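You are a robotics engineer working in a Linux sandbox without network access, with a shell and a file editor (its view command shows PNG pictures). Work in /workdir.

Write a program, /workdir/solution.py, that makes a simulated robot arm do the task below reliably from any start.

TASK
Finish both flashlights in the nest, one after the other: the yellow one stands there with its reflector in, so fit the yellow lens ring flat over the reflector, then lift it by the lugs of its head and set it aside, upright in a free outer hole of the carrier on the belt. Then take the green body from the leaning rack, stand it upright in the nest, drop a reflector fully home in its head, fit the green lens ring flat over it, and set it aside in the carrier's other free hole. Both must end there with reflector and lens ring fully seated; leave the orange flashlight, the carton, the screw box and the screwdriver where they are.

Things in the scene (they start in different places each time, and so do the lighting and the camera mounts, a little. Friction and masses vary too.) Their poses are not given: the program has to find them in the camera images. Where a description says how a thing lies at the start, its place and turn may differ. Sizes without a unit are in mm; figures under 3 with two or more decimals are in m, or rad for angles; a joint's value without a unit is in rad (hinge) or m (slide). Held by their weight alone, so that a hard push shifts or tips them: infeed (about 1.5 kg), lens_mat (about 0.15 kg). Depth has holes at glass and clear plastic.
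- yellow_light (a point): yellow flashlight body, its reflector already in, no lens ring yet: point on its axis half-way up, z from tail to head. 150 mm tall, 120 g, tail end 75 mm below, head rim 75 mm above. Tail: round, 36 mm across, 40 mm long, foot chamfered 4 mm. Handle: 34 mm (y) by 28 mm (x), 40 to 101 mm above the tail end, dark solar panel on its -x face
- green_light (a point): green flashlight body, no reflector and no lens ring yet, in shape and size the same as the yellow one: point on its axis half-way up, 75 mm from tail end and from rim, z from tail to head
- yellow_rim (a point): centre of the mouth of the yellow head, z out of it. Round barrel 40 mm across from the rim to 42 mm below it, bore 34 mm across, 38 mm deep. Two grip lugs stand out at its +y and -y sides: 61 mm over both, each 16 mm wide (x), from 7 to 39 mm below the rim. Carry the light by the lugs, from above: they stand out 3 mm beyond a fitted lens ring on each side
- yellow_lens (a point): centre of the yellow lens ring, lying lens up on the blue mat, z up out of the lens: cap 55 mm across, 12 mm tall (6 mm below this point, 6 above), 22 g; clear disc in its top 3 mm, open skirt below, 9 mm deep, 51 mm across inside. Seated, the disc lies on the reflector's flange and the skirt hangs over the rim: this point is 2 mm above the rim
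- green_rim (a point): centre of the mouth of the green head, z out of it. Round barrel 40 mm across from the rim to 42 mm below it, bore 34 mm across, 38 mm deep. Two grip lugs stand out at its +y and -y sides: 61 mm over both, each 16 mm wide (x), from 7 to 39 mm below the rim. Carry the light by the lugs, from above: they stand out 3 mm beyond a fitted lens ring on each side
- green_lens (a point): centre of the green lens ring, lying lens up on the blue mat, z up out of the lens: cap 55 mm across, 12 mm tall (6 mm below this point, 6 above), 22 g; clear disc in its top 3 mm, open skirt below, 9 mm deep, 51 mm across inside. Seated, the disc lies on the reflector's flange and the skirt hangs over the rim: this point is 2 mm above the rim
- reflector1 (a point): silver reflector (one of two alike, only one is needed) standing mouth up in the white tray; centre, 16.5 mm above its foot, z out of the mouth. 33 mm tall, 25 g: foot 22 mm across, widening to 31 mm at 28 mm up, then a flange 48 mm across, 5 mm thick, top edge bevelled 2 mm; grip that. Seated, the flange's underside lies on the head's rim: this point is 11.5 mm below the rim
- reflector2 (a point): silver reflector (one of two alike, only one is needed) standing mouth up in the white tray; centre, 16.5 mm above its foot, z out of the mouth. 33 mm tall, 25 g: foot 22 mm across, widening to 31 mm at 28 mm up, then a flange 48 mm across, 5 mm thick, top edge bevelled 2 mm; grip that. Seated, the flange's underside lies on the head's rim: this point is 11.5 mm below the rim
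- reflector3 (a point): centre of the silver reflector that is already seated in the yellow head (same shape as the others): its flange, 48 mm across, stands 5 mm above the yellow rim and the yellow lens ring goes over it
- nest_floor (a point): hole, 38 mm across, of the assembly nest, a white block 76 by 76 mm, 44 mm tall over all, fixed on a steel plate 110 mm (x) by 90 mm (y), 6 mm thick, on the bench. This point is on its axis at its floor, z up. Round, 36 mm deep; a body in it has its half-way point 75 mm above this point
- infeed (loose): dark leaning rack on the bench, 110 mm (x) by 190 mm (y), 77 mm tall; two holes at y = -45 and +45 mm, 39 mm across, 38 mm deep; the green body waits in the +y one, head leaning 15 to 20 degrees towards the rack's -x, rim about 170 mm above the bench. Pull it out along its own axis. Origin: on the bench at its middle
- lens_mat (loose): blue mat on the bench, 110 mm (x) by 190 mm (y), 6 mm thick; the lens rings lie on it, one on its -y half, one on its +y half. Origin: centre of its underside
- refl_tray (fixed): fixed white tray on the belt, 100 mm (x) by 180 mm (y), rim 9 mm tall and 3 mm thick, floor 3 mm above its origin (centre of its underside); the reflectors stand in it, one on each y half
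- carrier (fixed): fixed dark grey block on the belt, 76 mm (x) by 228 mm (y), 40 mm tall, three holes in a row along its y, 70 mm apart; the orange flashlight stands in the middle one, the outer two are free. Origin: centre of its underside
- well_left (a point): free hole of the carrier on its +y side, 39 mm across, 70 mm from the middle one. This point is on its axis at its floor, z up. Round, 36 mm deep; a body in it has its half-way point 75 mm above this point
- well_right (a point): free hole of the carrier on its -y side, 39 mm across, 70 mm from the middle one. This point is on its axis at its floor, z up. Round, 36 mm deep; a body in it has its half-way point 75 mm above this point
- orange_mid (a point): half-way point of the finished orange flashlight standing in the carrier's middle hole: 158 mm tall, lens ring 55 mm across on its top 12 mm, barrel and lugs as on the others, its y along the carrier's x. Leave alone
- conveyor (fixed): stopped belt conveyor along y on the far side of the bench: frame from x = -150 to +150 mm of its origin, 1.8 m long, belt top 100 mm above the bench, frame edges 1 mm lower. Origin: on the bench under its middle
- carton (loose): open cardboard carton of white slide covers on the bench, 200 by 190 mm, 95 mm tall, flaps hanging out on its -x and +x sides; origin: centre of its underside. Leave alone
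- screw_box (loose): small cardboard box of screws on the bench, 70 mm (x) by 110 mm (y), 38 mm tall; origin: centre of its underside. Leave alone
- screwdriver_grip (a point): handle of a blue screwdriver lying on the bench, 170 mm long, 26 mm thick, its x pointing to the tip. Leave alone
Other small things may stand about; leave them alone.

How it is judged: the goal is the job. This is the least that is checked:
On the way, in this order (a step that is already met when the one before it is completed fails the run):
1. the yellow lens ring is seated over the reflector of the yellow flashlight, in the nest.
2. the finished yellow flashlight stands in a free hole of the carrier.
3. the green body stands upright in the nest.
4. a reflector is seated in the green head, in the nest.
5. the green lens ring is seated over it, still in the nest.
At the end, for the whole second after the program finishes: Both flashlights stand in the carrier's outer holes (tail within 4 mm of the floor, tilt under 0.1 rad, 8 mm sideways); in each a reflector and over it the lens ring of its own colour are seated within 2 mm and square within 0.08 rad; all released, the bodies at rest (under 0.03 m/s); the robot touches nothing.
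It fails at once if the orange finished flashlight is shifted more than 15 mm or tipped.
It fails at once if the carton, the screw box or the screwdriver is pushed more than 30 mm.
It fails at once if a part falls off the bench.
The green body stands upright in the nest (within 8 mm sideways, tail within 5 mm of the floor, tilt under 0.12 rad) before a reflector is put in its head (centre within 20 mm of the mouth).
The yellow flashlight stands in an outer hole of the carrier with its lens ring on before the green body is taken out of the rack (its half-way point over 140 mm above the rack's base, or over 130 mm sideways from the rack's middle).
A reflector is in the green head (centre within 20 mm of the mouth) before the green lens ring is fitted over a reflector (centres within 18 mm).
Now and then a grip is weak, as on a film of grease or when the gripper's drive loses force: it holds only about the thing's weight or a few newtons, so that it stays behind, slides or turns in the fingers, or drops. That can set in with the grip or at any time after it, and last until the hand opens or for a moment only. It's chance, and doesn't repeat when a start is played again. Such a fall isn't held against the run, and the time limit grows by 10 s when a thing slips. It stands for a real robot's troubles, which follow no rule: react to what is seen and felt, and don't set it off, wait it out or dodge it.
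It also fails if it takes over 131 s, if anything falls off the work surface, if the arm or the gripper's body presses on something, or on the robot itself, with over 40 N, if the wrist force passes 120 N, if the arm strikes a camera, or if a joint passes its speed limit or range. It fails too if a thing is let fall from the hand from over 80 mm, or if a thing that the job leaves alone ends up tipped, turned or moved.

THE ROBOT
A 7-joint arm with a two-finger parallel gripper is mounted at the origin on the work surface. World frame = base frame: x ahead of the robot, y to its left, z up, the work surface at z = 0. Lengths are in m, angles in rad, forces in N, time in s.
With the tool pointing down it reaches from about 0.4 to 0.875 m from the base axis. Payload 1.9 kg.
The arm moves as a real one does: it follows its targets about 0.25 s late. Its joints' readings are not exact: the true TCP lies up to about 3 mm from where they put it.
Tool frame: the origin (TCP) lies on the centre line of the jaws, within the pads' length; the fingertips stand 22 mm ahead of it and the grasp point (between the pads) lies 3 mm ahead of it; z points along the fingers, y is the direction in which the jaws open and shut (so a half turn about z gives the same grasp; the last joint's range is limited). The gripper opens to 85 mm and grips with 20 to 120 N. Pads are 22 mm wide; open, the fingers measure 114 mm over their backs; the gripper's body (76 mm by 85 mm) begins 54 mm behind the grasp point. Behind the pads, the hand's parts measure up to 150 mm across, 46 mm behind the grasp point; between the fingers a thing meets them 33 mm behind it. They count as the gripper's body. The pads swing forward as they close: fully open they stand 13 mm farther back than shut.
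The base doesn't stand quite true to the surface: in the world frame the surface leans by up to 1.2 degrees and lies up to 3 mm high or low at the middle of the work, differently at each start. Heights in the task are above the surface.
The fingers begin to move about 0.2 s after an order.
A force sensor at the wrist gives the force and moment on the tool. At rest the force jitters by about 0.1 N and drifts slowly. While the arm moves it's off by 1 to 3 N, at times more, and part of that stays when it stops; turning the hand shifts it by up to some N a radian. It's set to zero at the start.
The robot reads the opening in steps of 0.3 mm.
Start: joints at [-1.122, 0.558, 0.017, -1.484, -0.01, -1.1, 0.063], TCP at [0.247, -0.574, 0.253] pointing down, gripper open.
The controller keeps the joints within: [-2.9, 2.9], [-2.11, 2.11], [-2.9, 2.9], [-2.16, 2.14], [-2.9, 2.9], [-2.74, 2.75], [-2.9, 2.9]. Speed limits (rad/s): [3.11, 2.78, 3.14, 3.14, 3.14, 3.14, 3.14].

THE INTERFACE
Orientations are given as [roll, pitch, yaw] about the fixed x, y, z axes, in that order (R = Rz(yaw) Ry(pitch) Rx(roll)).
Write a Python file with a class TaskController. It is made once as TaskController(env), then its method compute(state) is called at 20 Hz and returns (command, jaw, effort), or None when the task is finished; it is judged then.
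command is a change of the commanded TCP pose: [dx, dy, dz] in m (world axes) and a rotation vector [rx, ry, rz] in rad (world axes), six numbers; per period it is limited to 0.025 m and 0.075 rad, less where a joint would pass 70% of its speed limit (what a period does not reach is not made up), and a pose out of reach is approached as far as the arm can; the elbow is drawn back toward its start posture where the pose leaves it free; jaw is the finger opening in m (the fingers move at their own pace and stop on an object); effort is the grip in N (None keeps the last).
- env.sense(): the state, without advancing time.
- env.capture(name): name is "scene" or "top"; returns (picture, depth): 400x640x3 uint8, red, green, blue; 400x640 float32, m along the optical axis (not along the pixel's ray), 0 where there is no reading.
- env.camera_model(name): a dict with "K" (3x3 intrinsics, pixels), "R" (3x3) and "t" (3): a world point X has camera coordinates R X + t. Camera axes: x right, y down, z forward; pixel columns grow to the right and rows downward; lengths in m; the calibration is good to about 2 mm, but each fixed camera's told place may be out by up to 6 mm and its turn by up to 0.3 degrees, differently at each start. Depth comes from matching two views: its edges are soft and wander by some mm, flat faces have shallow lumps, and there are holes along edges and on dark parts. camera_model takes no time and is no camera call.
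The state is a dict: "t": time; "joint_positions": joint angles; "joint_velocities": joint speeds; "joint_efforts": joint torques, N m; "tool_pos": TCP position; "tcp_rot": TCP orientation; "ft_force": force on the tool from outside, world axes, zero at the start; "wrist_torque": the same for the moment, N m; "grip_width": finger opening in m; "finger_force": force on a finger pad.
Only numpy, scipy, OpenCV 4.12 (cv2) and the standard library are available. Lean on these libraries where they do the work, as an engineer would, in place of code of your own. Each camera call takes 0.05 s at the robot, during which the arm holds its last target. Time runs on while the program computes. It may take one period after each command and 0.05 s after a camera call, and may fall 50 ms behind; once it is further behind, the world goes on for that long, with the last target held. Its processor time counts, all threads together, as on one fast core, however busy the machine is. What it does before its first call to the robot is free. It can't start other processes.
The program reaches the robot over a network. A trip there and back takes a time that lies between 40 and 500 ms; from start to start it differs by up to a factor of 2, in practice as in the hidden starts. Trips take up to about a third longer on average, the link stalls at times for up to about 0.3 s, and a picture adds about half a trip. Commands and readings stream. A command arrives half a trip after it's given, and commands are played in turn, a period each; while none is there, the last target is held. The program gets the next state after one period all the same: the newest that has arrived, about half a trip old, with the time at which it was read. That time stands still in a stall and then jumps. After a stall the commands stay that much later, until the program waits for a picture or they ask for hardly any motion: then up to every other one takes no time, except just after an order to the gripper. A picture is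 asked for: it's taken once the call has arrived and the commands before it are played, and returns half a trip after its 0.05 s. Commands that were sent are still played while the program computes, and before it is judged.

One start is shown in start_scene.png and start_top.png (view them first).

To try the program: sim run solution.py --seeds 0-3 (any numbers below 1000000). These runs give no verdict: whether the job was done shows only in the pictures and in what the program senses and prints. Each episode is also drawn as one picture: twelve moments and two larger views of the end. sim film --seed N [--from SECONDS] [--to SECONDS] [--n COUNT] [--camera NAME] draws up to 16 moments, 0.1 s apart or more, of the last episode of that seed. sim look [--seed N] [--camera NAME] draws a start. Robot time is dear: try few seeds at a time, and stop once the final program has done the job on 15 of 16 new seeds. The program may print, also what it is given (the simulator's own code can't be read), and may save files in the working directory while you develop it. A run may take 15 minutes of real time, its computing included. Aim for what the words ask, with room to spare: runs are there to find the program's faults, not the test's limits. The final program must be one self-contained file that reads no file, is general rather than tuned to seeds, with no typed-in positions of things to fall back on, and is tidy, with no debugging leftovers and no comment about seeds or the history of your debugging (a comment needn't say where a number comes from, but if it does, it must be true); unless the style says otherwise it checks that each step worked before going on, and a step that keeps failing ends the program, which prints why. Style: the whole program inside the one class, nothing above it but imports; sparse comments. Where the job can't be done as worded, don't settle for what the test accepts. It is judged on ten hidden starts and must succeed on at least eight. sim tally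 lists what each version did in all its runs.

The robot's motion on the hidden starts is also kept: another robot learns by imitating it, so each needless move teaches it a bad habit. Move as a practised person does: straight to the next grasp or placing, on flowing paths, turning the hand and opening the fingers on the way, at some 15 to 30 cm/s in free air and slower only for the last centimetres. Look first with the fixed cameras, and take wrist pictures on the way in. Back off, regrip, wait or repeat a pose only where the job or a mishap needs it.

View /workdir/start_scene.png

View /workdir/start_top.png

```bash
cd /workdir; ls -la; sim --help; sim run --help; sim film --help; sim look --help; nproc; python3 -V; python3 -c "import matplotlib; print(matplotlib.__version__)"
```

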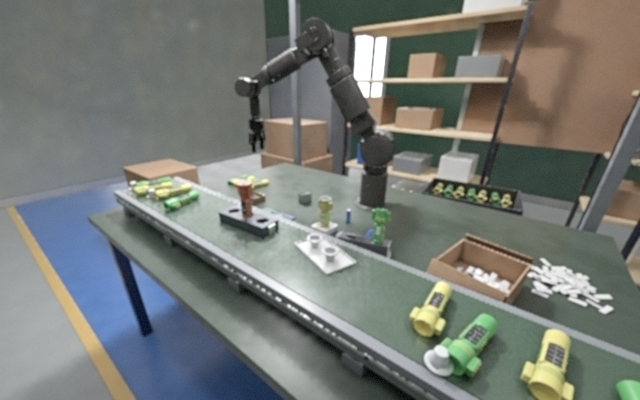

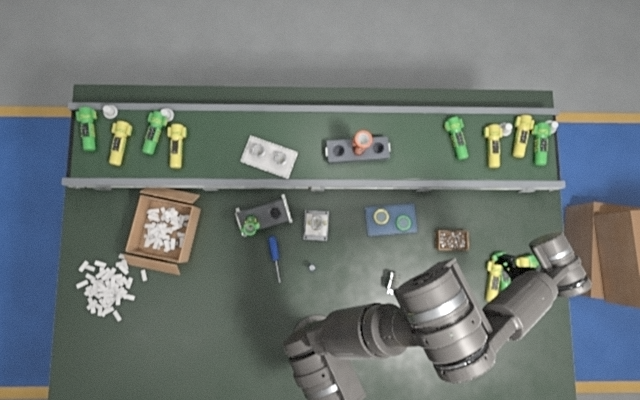

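```text
total 716
drwxr-xr-x  3 agent agent   4096 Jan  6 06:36 .
drwxr-xr-x 23 root  root    4096 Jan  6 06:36 ..
drwxr-xr-x  2 agent agent   4096 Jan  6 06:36 pics
-rw-r--r--  1 agent agent 350803 Jan  1  1970 start_scene.png
-rw-r--r--  1 agent agent 365472 Jan  1  1970 start_top.png
usage: sim [-h] {run,look,film,tally} ...

positional arguments:
  {run,look,film,tally}

options:
  -h, --help            show this help message and exit
usage: sim run [-h] [--seeds SEEDS] [--film] program

positional arguments:
  program

options:
  -h, --help     show this help message and exit
  --seeds SEEDS
  --film
usage: sim film [-h] [--seed SEED] [--from START] [--to STOP] [--n N]
                [--camera CAMERA]

options:
  -h, --help       show this help message and exit
  --seed SEED
  --from START
  --to STOP
  --n N
  --camera CAMERA
usage: sim look [-h] [--seed SEED] [--camera CAMERA]

options:
  -h, --help       show this help message and exit
  --seed SEED
  --camera CAMERA
4
Python 3.13.15
Traceback (most recent call last):
  File "<string>", line 1, in <module>
    import matplotlib; print(matplotlib.__version__)
    ^^^^^^^^^^^^^^^^^
ModuleNotFoundError: No module named 'matplotlib'
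```

```bash
cd /workdir; mkdir -p dev data; cat > dev/cap.py <<'E'
import numpy as np, pickle, time, os
class TaskController:
    def __init__(s, env):
        s.env=env
    def compute(s, st):
        d={'st':st}
        for n in ('top','scene'):
            d[n+'_m']=s.env.camera_model(n)
            d[n]=[]
            for k in range(3):
                d[n].append(s.env.capture(n)); print(n, s.env.sense()['t'])
        print(st); print(d['top_m'],d['scene_m'])
        k=len([f for f in os.listdir('/workdir/data') if f.startswith('cap')])
        pickle.dump(d,open('/workdir/data/cap%d.pkl'%k,'wb'))
        return None
E
time sim run dev/cap.py --seeds 0-3; ls data pics; sim tally
```

```text
seed 0: ran (5.36 s, 0.12 s of it while the program computed)
  peaks (forces smoothed over 0.04 s; joint_speed as a share of its limit): {'wrist_N': 0.1, 'joint_speed': 0.0}
  printed:
    top 0.5917
    top 1.2917
    top 1.875
    scene 2.5583
    scene 3.2
    scene 3.8
    {'t': 0.0, 'joint_positions': array([-1.12179362,  0.55886011,  0.01739996, -1.48482956, -0.01020701,
           -1.09961132,  0.06260604]), 'joint_velocities': array([-0.00203889, -0.00073619, -0.00179338,  0.00041318,  0.00088579,
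            0.00214685,  0.00014583]), 'joint_efforts': array([-3.34979924e-01, -7.72034629e+01, -2.46462833e+00,  1.99415037e+01,
           -7.26199210e-01,  2.51188620e-02,  8.79221442e-03]), 'tool_pos': array([ 0.24666995, -0.57393883,  0.2524141 ]), 'tcp_rot': array([-3.14155590e+00,  1.62400060e-03, -1.16498265e+00]), 'ft_force': array([0., 0., 0.]), 'wrist_torque': array([-0.00196372, -0.00127021, -0.00295375]), 'finger_force': 0.0, 'grip_width': 0.08527299999999999}
    {'K': array([[379.58831426,   0.        , 316.48481111],
           [  0.        , 379.58831426, 203.0504367 ],
           [  0.        ,   0.        ,   1.        ]]), 'R': array([[-0.00734097, -0.99992745, -0.00955036],
           [-0.99356631,  0.00837299, -0.11294193],
           [ 0.1130137 ,  0.00865982, -0.99355569]]), 't': array([0.01582055, 0.49707306, 1.36657259])} {'K': array([[268.58330211,   0.        , 318.14944159],
           [  0.        , 268.58330211, 210.18464445],
           [  0.        ,   0.        ,   1.        ]]), 'R': array([[-0.60150064,  0.79867199,  0.0178892 ],
           [ 0.35442612,  0.28686225, -0.8899956 ],
           [-0.7159463 , -0.52899253, -0.45561805]]), 't': array([ 0.26064923, -0.0663424 ,  1.42942137])}
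seed 1: ran (4.9 s)
  peaks (forces smoothed over 0.04 s; joint_speed as a share of its limit): {'wrist_N': 0.03, 'joint_speed': 0.0}
  printed:
    top 0.4
    top 1.0417
    top 1.6333
    scene 2.275
    scene 2.825
    scene 3.4167
    {'t': 0.0, 'joint_positions': array([-1.12182127,  0.55887763,  0.01738164, -1.48483192, -0.01021131,
           -1.09960016,  0.06259855]), 'joint_velocities': array([-0.00177741, -0.00025539,  0.00219341,  0.001315  ,  0.00140639,
            0.00178715,  0.00061739]), 'joint_efforts': array([ 7.22700108e-01, -5.03449140e+01, -2.11647927e+00,  1.98994783e+01,
           -6.75946936e-01,  2.16396553e-02,  8.65183873e-03]), 'tool_pos': array([ 0.24664379, -0.57395024,  0.25240368]), 'tcp_rot': array([-3.14156961e+00,  1.63206014e-03, -1.16501640e+00]), 'ft_force': array([0., 0., 0.]), 'wrist_torque': array([ 0.00291479, -0.00666891,  0.00197307]), 'finger_force': 0.0, 'grip_width': 0.08527299999999999}
    {'K': array([[379.58831426,   0.        , 316.48481111],
           [  0.        , 379.58831426, 203.0504367 ],
           [  0.        ,   0.        ,   1.        ]]), 'R': array([[-2.01028672e-02, -9.99795448e-01, -2.22183434e-03],
           [-9.94272018e-01,  2.02250326e-02, -1.04948090e-01],
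           [ 1.04971560e-01,  9.93501991e-05, -9.94475219e-01]]), 't': array([0.03783358, 0.49335244, 1.39065771])} {'K': array([[268.58330211,   0.        , 318.14944159],
           [  0.        , 268.58330211, 210.18464445],
           [  0.        ,   0.        ,   1.        ]]), 'R': array([[-0.57821935,  0.81571444,  0.01650254],
           [ 0.33275461,  0.25424462, -0.90809363],
           [-0.74494077, -0.51958601, -0.4184419 ]]), 't': array([ 0.24304889, -0.06553001,  1.41321696])}
seed 2: ran (3.95 s)
  peaks (forces smoothed over 0.04 s; joint_speed as a share of its limit): {'wrist_N': 0.03, 'joint_speed': 0.0}
  printed:
    top 0.2917
    top 0.7333
    top 1.1667
    scene 1.7
    scene 2.0583
    scene 2.5
    {'t': 0.0, 'joint_positions': array([-1.12177691,  0.55887199,  0.01740029, -1.48482995, -0.01020903,
           -1.09959773,  0.0626008 ]), 'joint_velocities': array([ 0.00126913,  0.00059171,  0.00118493, -0.00154773,  0.00074163,
            0.00053887,  0.0006057 ]), 'joint_efforts': array([-5.80926033e-01, -5.01285133e+01, -2.55547097e+00,  1.51248226e+01,
           -7.33617071e-01,  2.72516753e-02, -1.54548728e-03]), 'tool_pos': array([ 0.24668076, -0.5739379 ,  0.25240662]), 'tcp_rot': array([-3.14155721e+00,  1.62259064e-03, -1.16495950e+00]), 'ft_force': array([0., 0., 0.]), 'wrist_torque': array([ 0.00073408,  0.00382975, -0.00208582]), 'finger_force': 0.0, 'grip_width': 0.08527299999999999}
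    {'K': array([[379.58831426,   0.        , 316.48481111],
           [  0.        , 379.58831426, 203.0504367 ],
           [  0.        ,   0.        ,   1.        ]]), 'R': array([[ 0.01448661, -0.99984696,  0.00980813],
           [-0.99249119, -0.01557015, -0.12132112],
           [ 0.12145526, -0.00797695, -0.99256485]]), 't': array([0.00429966, 0.50014965, 1.38656814])} {'K': array([[268.58330211,   0.        , 318.14944159],
           [  0.        , 268.58330211, 210.18464445],
           [  0.        ,   0.        ,   1.        ]]), 'R': array([[-0.60119909,  0.79898794, -0.01333882],
           [ 0.36561475,  0.26018776, -0.89365999],
           [-0.71055296, -0.54214444, -0.44854642]]), 't': array([ 0.28475283, -0.0816906 ,  1.4350992 ])}
seed 3: ran (4.33 s)
  peaks (forces smoothed over 0.04 s; joint_speed as a share of its limit): {'wrist_N': 0.14, 'joint_speed': 0.0}
  printed:
    top 0.375
    top 0.8667
    top 1.3833
    scene 1.9
    scene 2.375
    scene 2.8833
    {'t': 0.0, 'joint_positions': array([-1.1217699 ,  0.55887287,  0.01740779, -1.48482845, -0.01019629,
           -1.09959859,  0.06260223]), 'joint_velocities': array([ 0.00013322, -0.0001616 , -0.00015065, -0.00150761, -0.00017022,
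           -0.00076602,  0.00025718]), 'joint_efforts': array([-9.77872785e-01, -7.70519725e+01, -2.80594456e+00,  1.49725389e+01,
           -7.50217052e-01,  9.59426890e-04,  1.06797610e-02]), 'tool_pos': array([ 0.24669194, -0.57393358,  0.25240552]), 'tcp_rot': array([-3.14154192e+00,  1.62371631e-03, -1.16495336e+00]), 'ft_force': array([0., 0., 0.]), 'wrist_torque': array([-0.00193992, -0.00269684, -0.00412394]), 'finger_force': 0.0, 'grip_width': 0.08527299999999999}
    {'K': array([[379.58831426,   0.        , 316.48481111],
           [  0.        , 379.58831426, 203.0504367 ],
           [  0.        ,   0.        ,   1.        ]]), 'R': array([[ 0.02351808, -0.99965482, -0.01171035],
           [-0.9935888 , -0.02207651, -0.110878  ],
           [ 0.11058121,  0.01424291, -0.99376503]]), 't': array([0.02733905, 0.47480882, 1.38921057])} {'K': array([[268.58330211,   0.        , 318.14944159],
           [  0.        , 268.58330211, 210.18464445],
           [  0.        ,   0.        ,   1.        ]]), 'R': array([[-0.59514889,  0.80348405, -0.01453177],
           [ 0.37732399,  0.26343063, -0.88782369],
           [-0.70952407, -0.53387047, -0.45995426]]), 't': array([ 0.2782488 , -0.08828234,  1.42590308])}
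4 run
data:
cap0.pkl
cap1.pkl
cap2.pkl
cap3.pkl

pics:
version 1, dev/cap.py: 4 runs, on seeds 0-3; peak wrist force 0 N, highest fall 0 mm, largest shift of a thing to be left alone 0 mm
The program as it stands hasn't run.

real	0m52.530s
user	0m0.044s
sys	0m0.005s
```

```bash
cd /workdir; cat > dev/view.py <<'E'
import pickle,numpy as np,cv2,sys
def cloud(d,m):
    K,R,t=m['K'],m['R'],m['t']
    v,u=np.mgrid[:400,:640]
    P=np.stack([(u-K[0,2])/K[0,0]*d,(v-K[1,2])/K[1,1]*d,d],-1)
    return (P-t)@R
if __name__=='__main__':
  for k in range(4):
    D=pickle.load(open(f'data/cap{k}.pkl','rb'))
    out=[]
    for n,(x0,x1,y0,y1) in (('top',(210,450,110,260)),('scene',(200,440,150,300))):
        im,d=D[n][0]
        X=cloud(d,D[n+'_m'])
        z=np.clip((X[...,2]+0.02)/0.3*255,0,255).astype(np.uint8)
        c=cv2.applyColorMap(z,cv2.COLORMAP_TURBO); c[d==0]=0
        a=cv2.resize(im[y0:y1,x0:x1,::-1],None,fx=4,fy=4,interpolation=cv2.INTER_CUBIC)
        b=cv2.resize(c[y0:y1,x0:x1],None,fx=4,fy=4,interpolation=cv2.INTER_NEAREST)
        out.append(np.hstack([a,b]))
    cv2.imwrite(f'pics/v{k}.png',np.vstack(out))
    print(-D['top_m']['R'].T@D['top_m']['t'],-D['scene_m']['R'].T@D['scene_m']['t'])
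E
python3 dev/view.py
```

View /workdir/pics/v0.png

View /workdir/pics/v1.png

```text
[0.32792583 0.023147   1.43689534] [1.22077442 0.57177187 0.57450326]
[ 3.39549753e-01 -1.76849179e-04  1.41405745e+00] [1.2036831  0.56701112 0.58756292]
[0.31750118 0.01802534 1.43351489] [1.21062307 0.56093535 0.58151449]
[0.34530758 0.0277096  1.43483509] [1.21510391 0.55268993 0.52783088]
```

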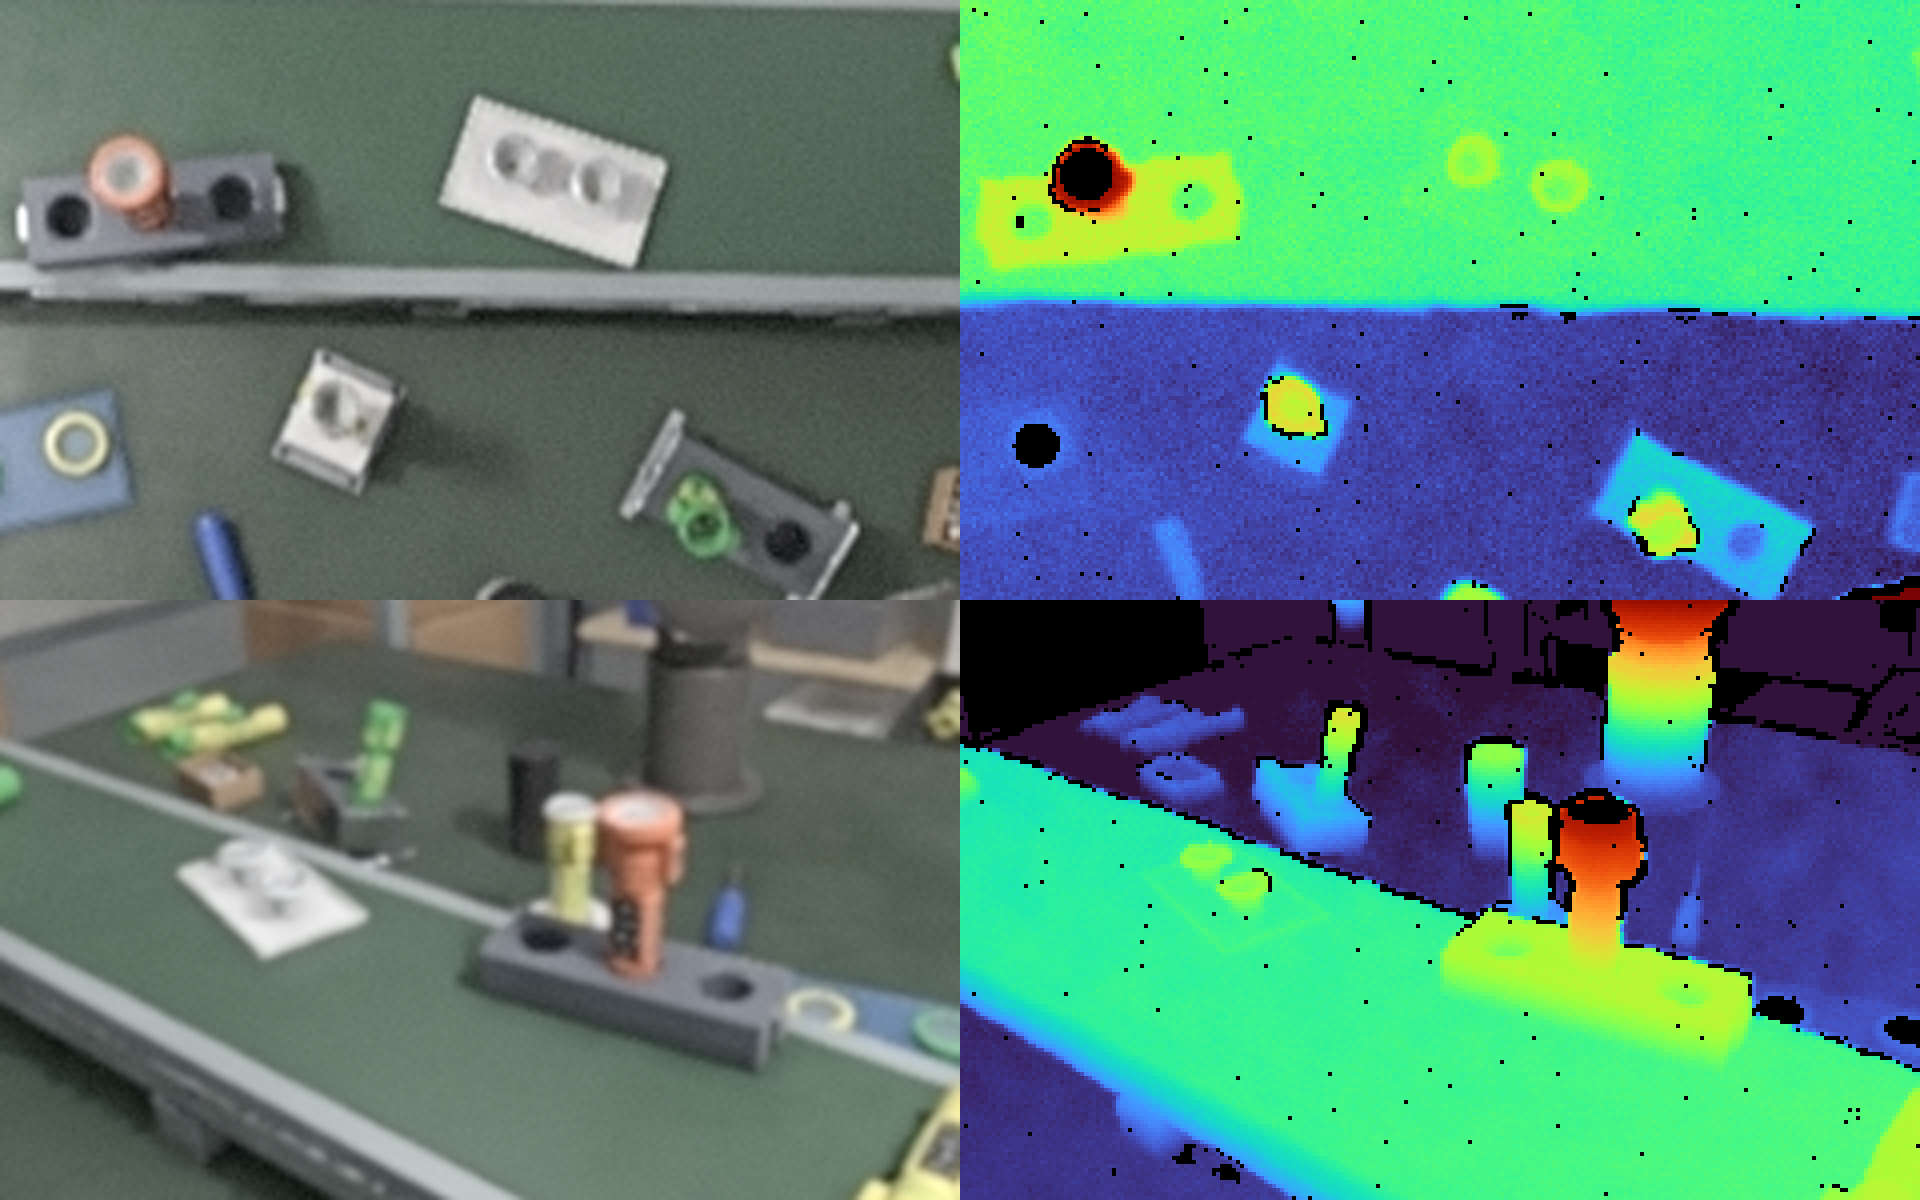

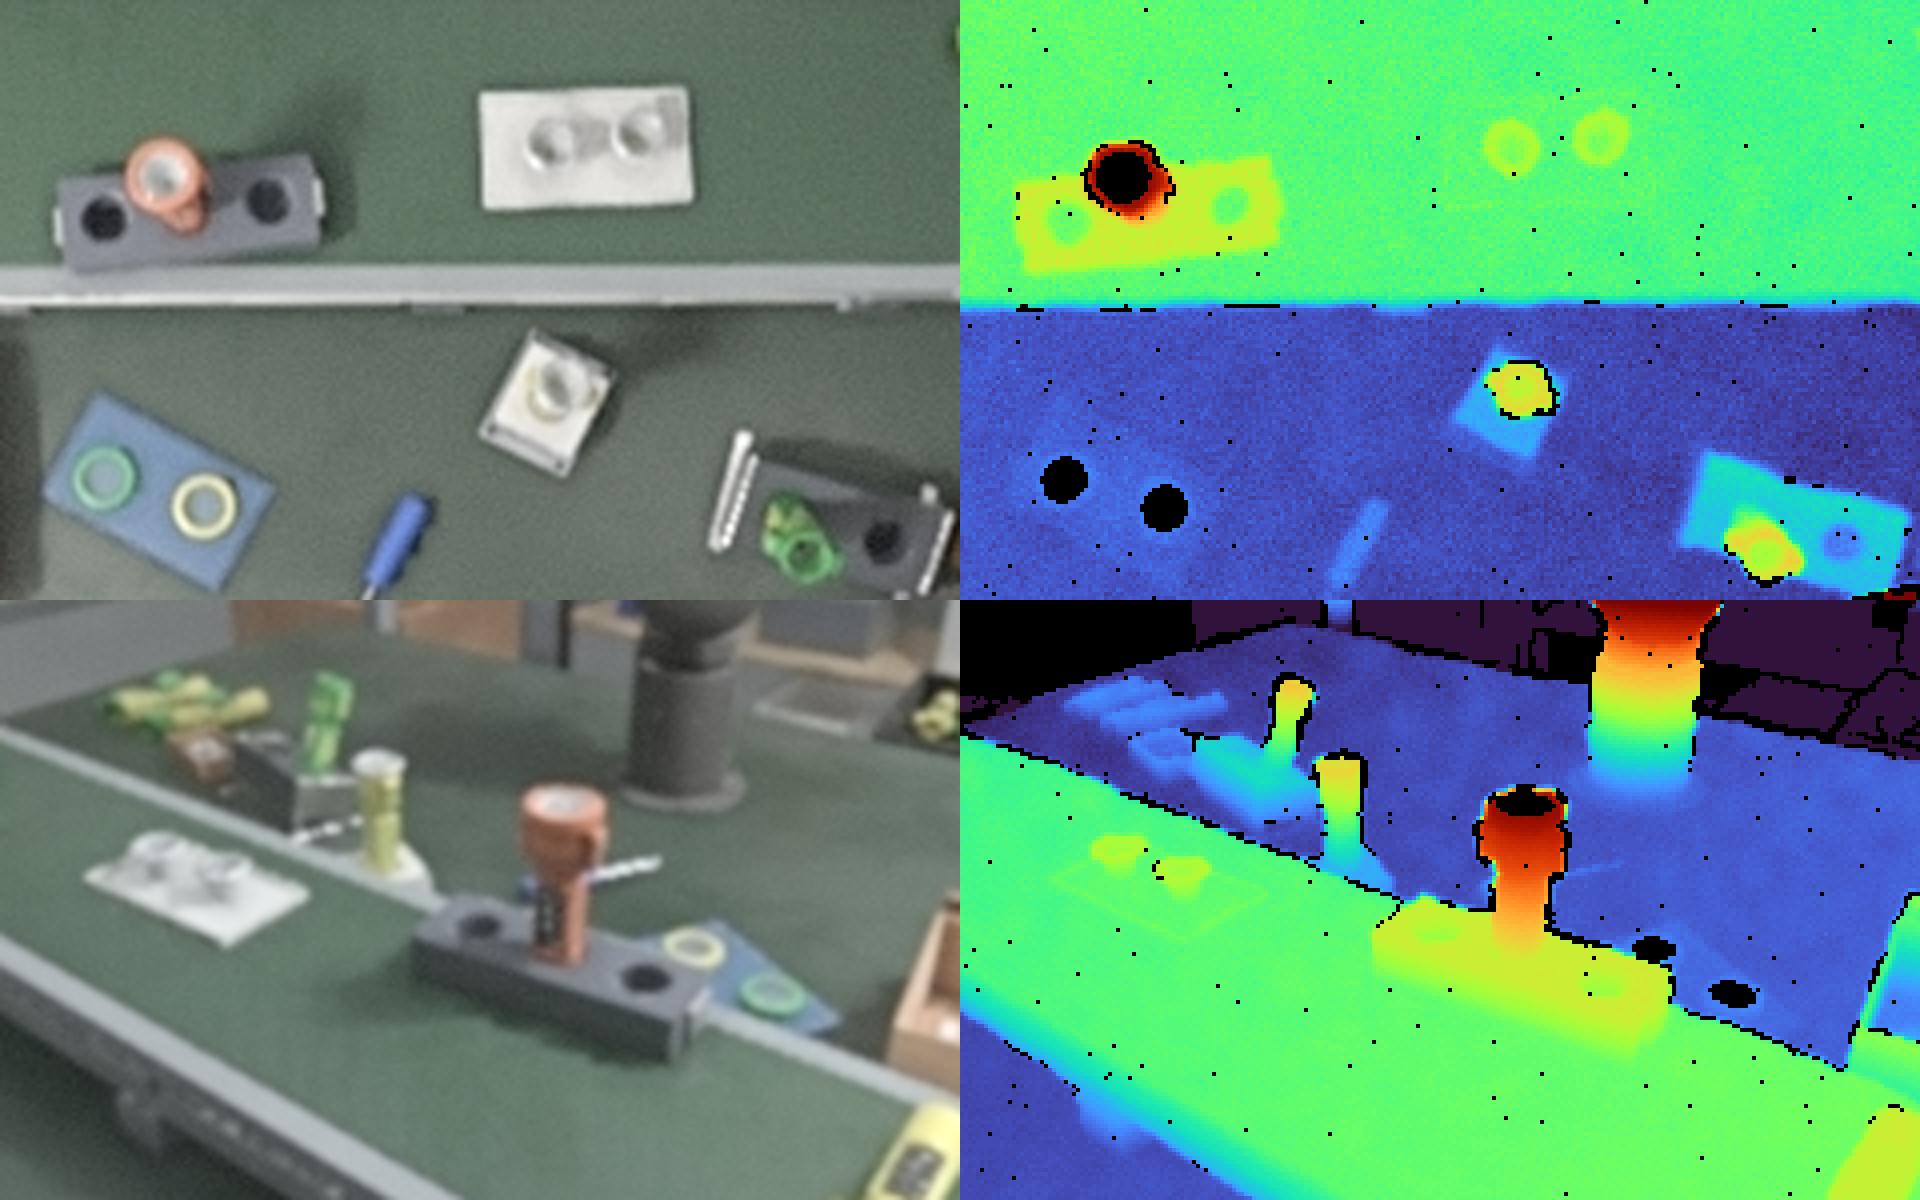

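View /workdir/pics/v2.png

View /workdir/pics/v3.png

```bash
cd /workdir; time sim look --seed 4; sim look --seed 4 --camera foo; sim film --seed 0 --n 4; ls -la pics; sim tally
```

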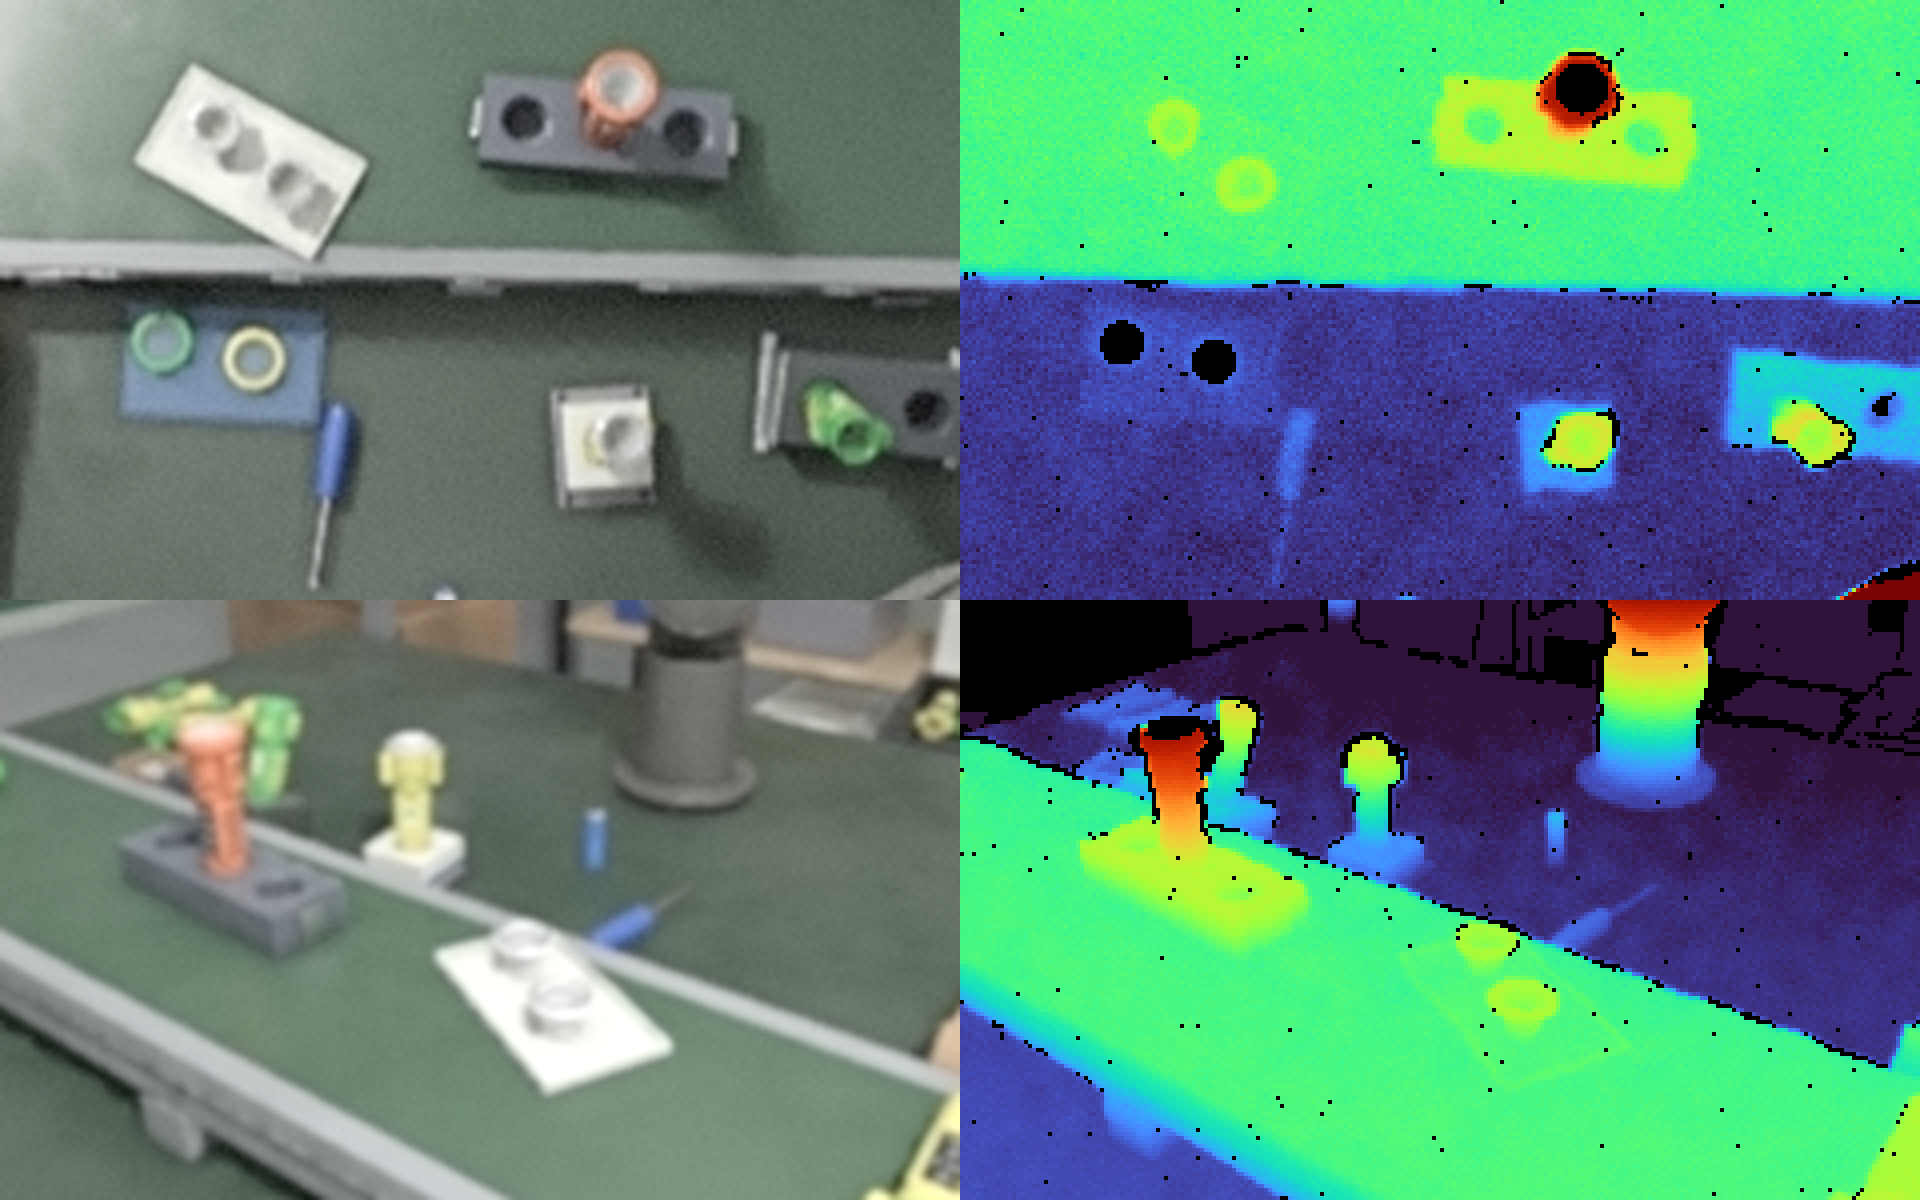

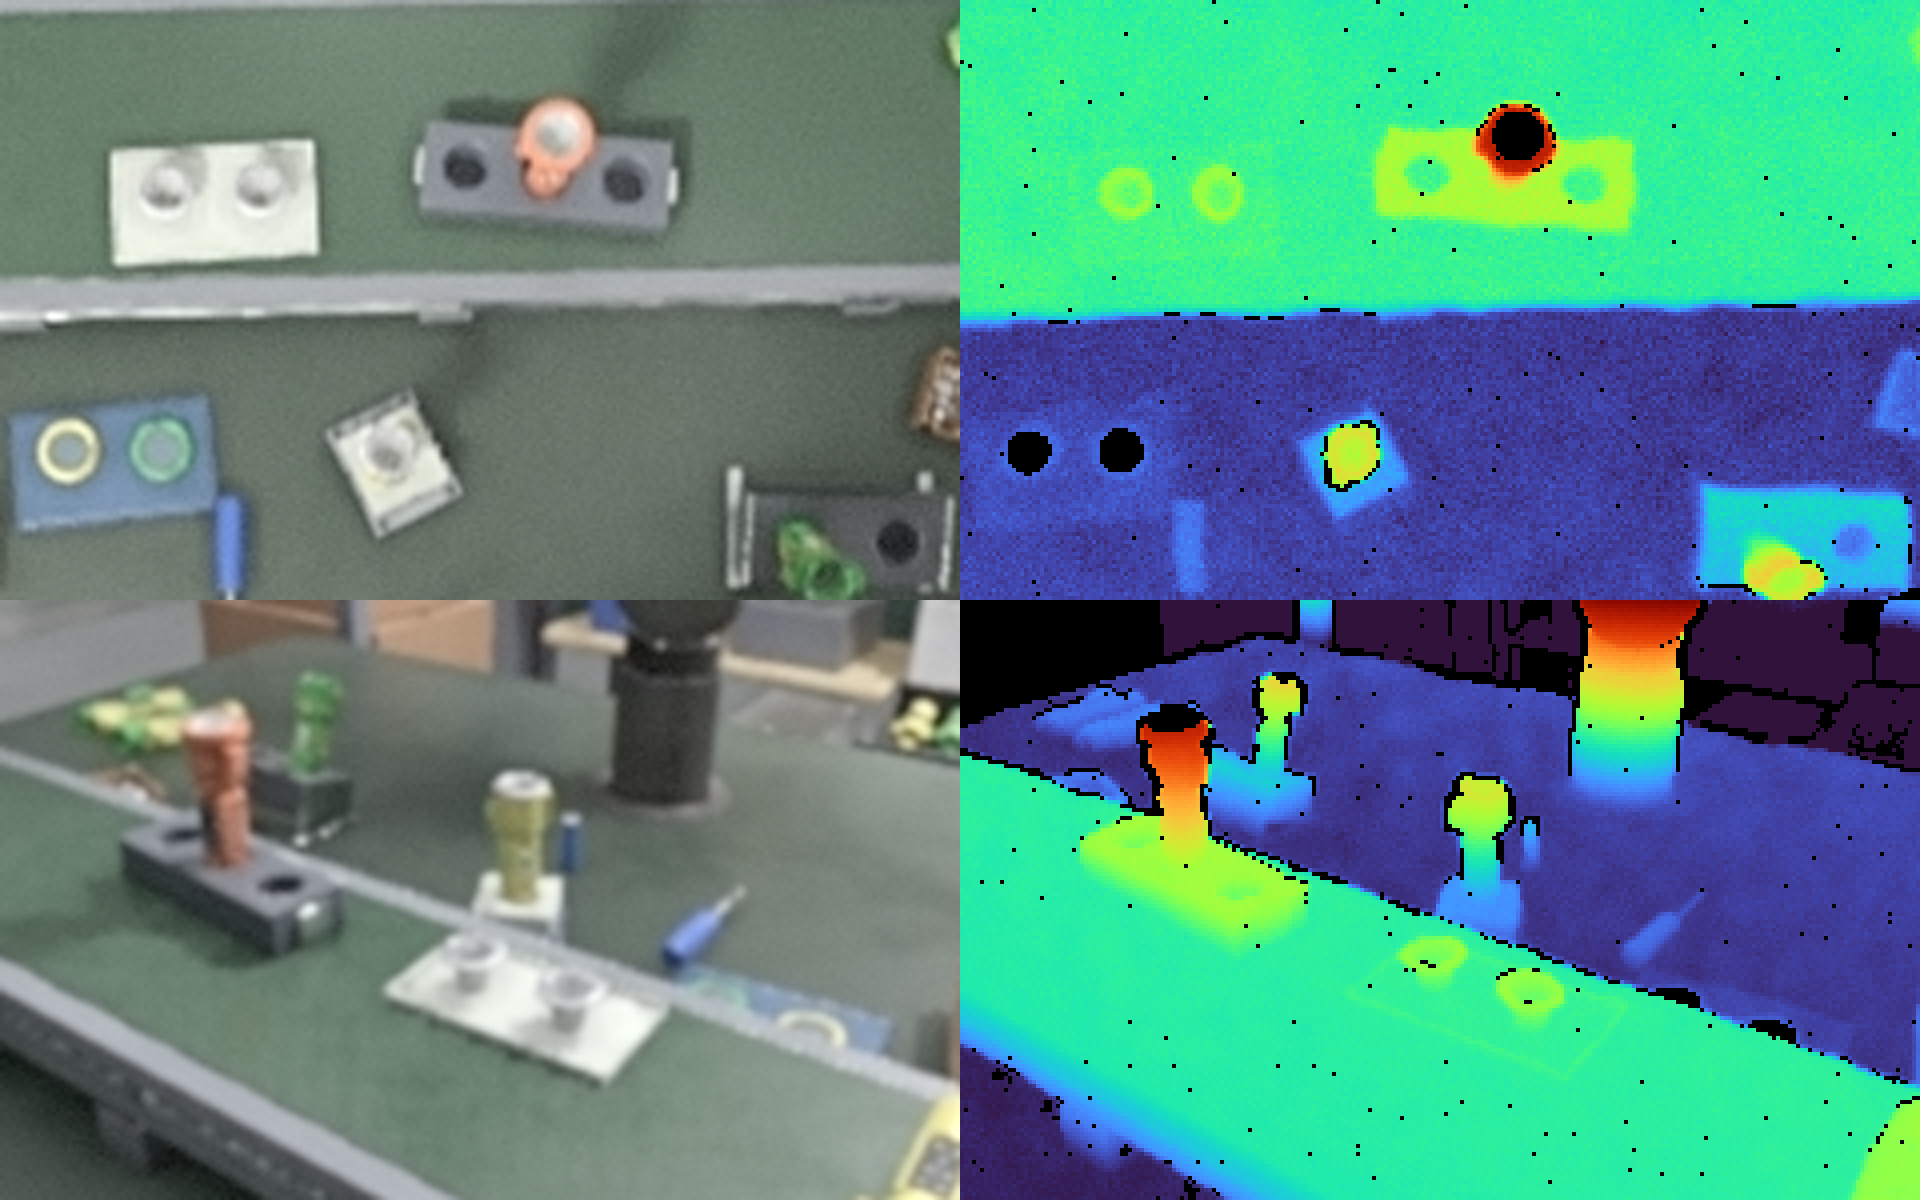

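```text
picture: /workdir/pics/look_1.png
picture: /workdir/pics/part_0_0.png
total 8384
drwxr-xr-x 2 agent agent    4096 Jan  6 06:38 .
drwxr-xr-x 5 agent agent    4096 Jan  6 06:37 ..
-rw-r--r-- 1 agent agent  348111 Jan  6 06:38 look_1.png
-rw-r--r-- 1 agent agent  936913 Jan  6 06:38 part_0_0.png
-rw-r--r-- 1 agent agent 1821431 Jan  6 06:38 v0.png
-rw-r--r-- 1 agent agent 1822076 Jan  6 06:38 v1.png
-rw-r--r-- 1 agent agent 1821710 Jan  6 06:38 v2.png
-rw-r--r-- 1 agent agent 1819599 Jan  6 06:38 v3.png
version 1, dev/cap.py: 4 runs, on seeds 0-3; peak wrist force 0 N, highest fall 0 mm, largest shift of a thing to be left alone 0 mm
The program as it stands hasn't run.

real	0m8.462s
user	0m0.050s
sys	0m0.020s
refused: cameras: scene, top
```

View /workdir/pics/part_0_0.png

View /workdir/pics/look_1.png

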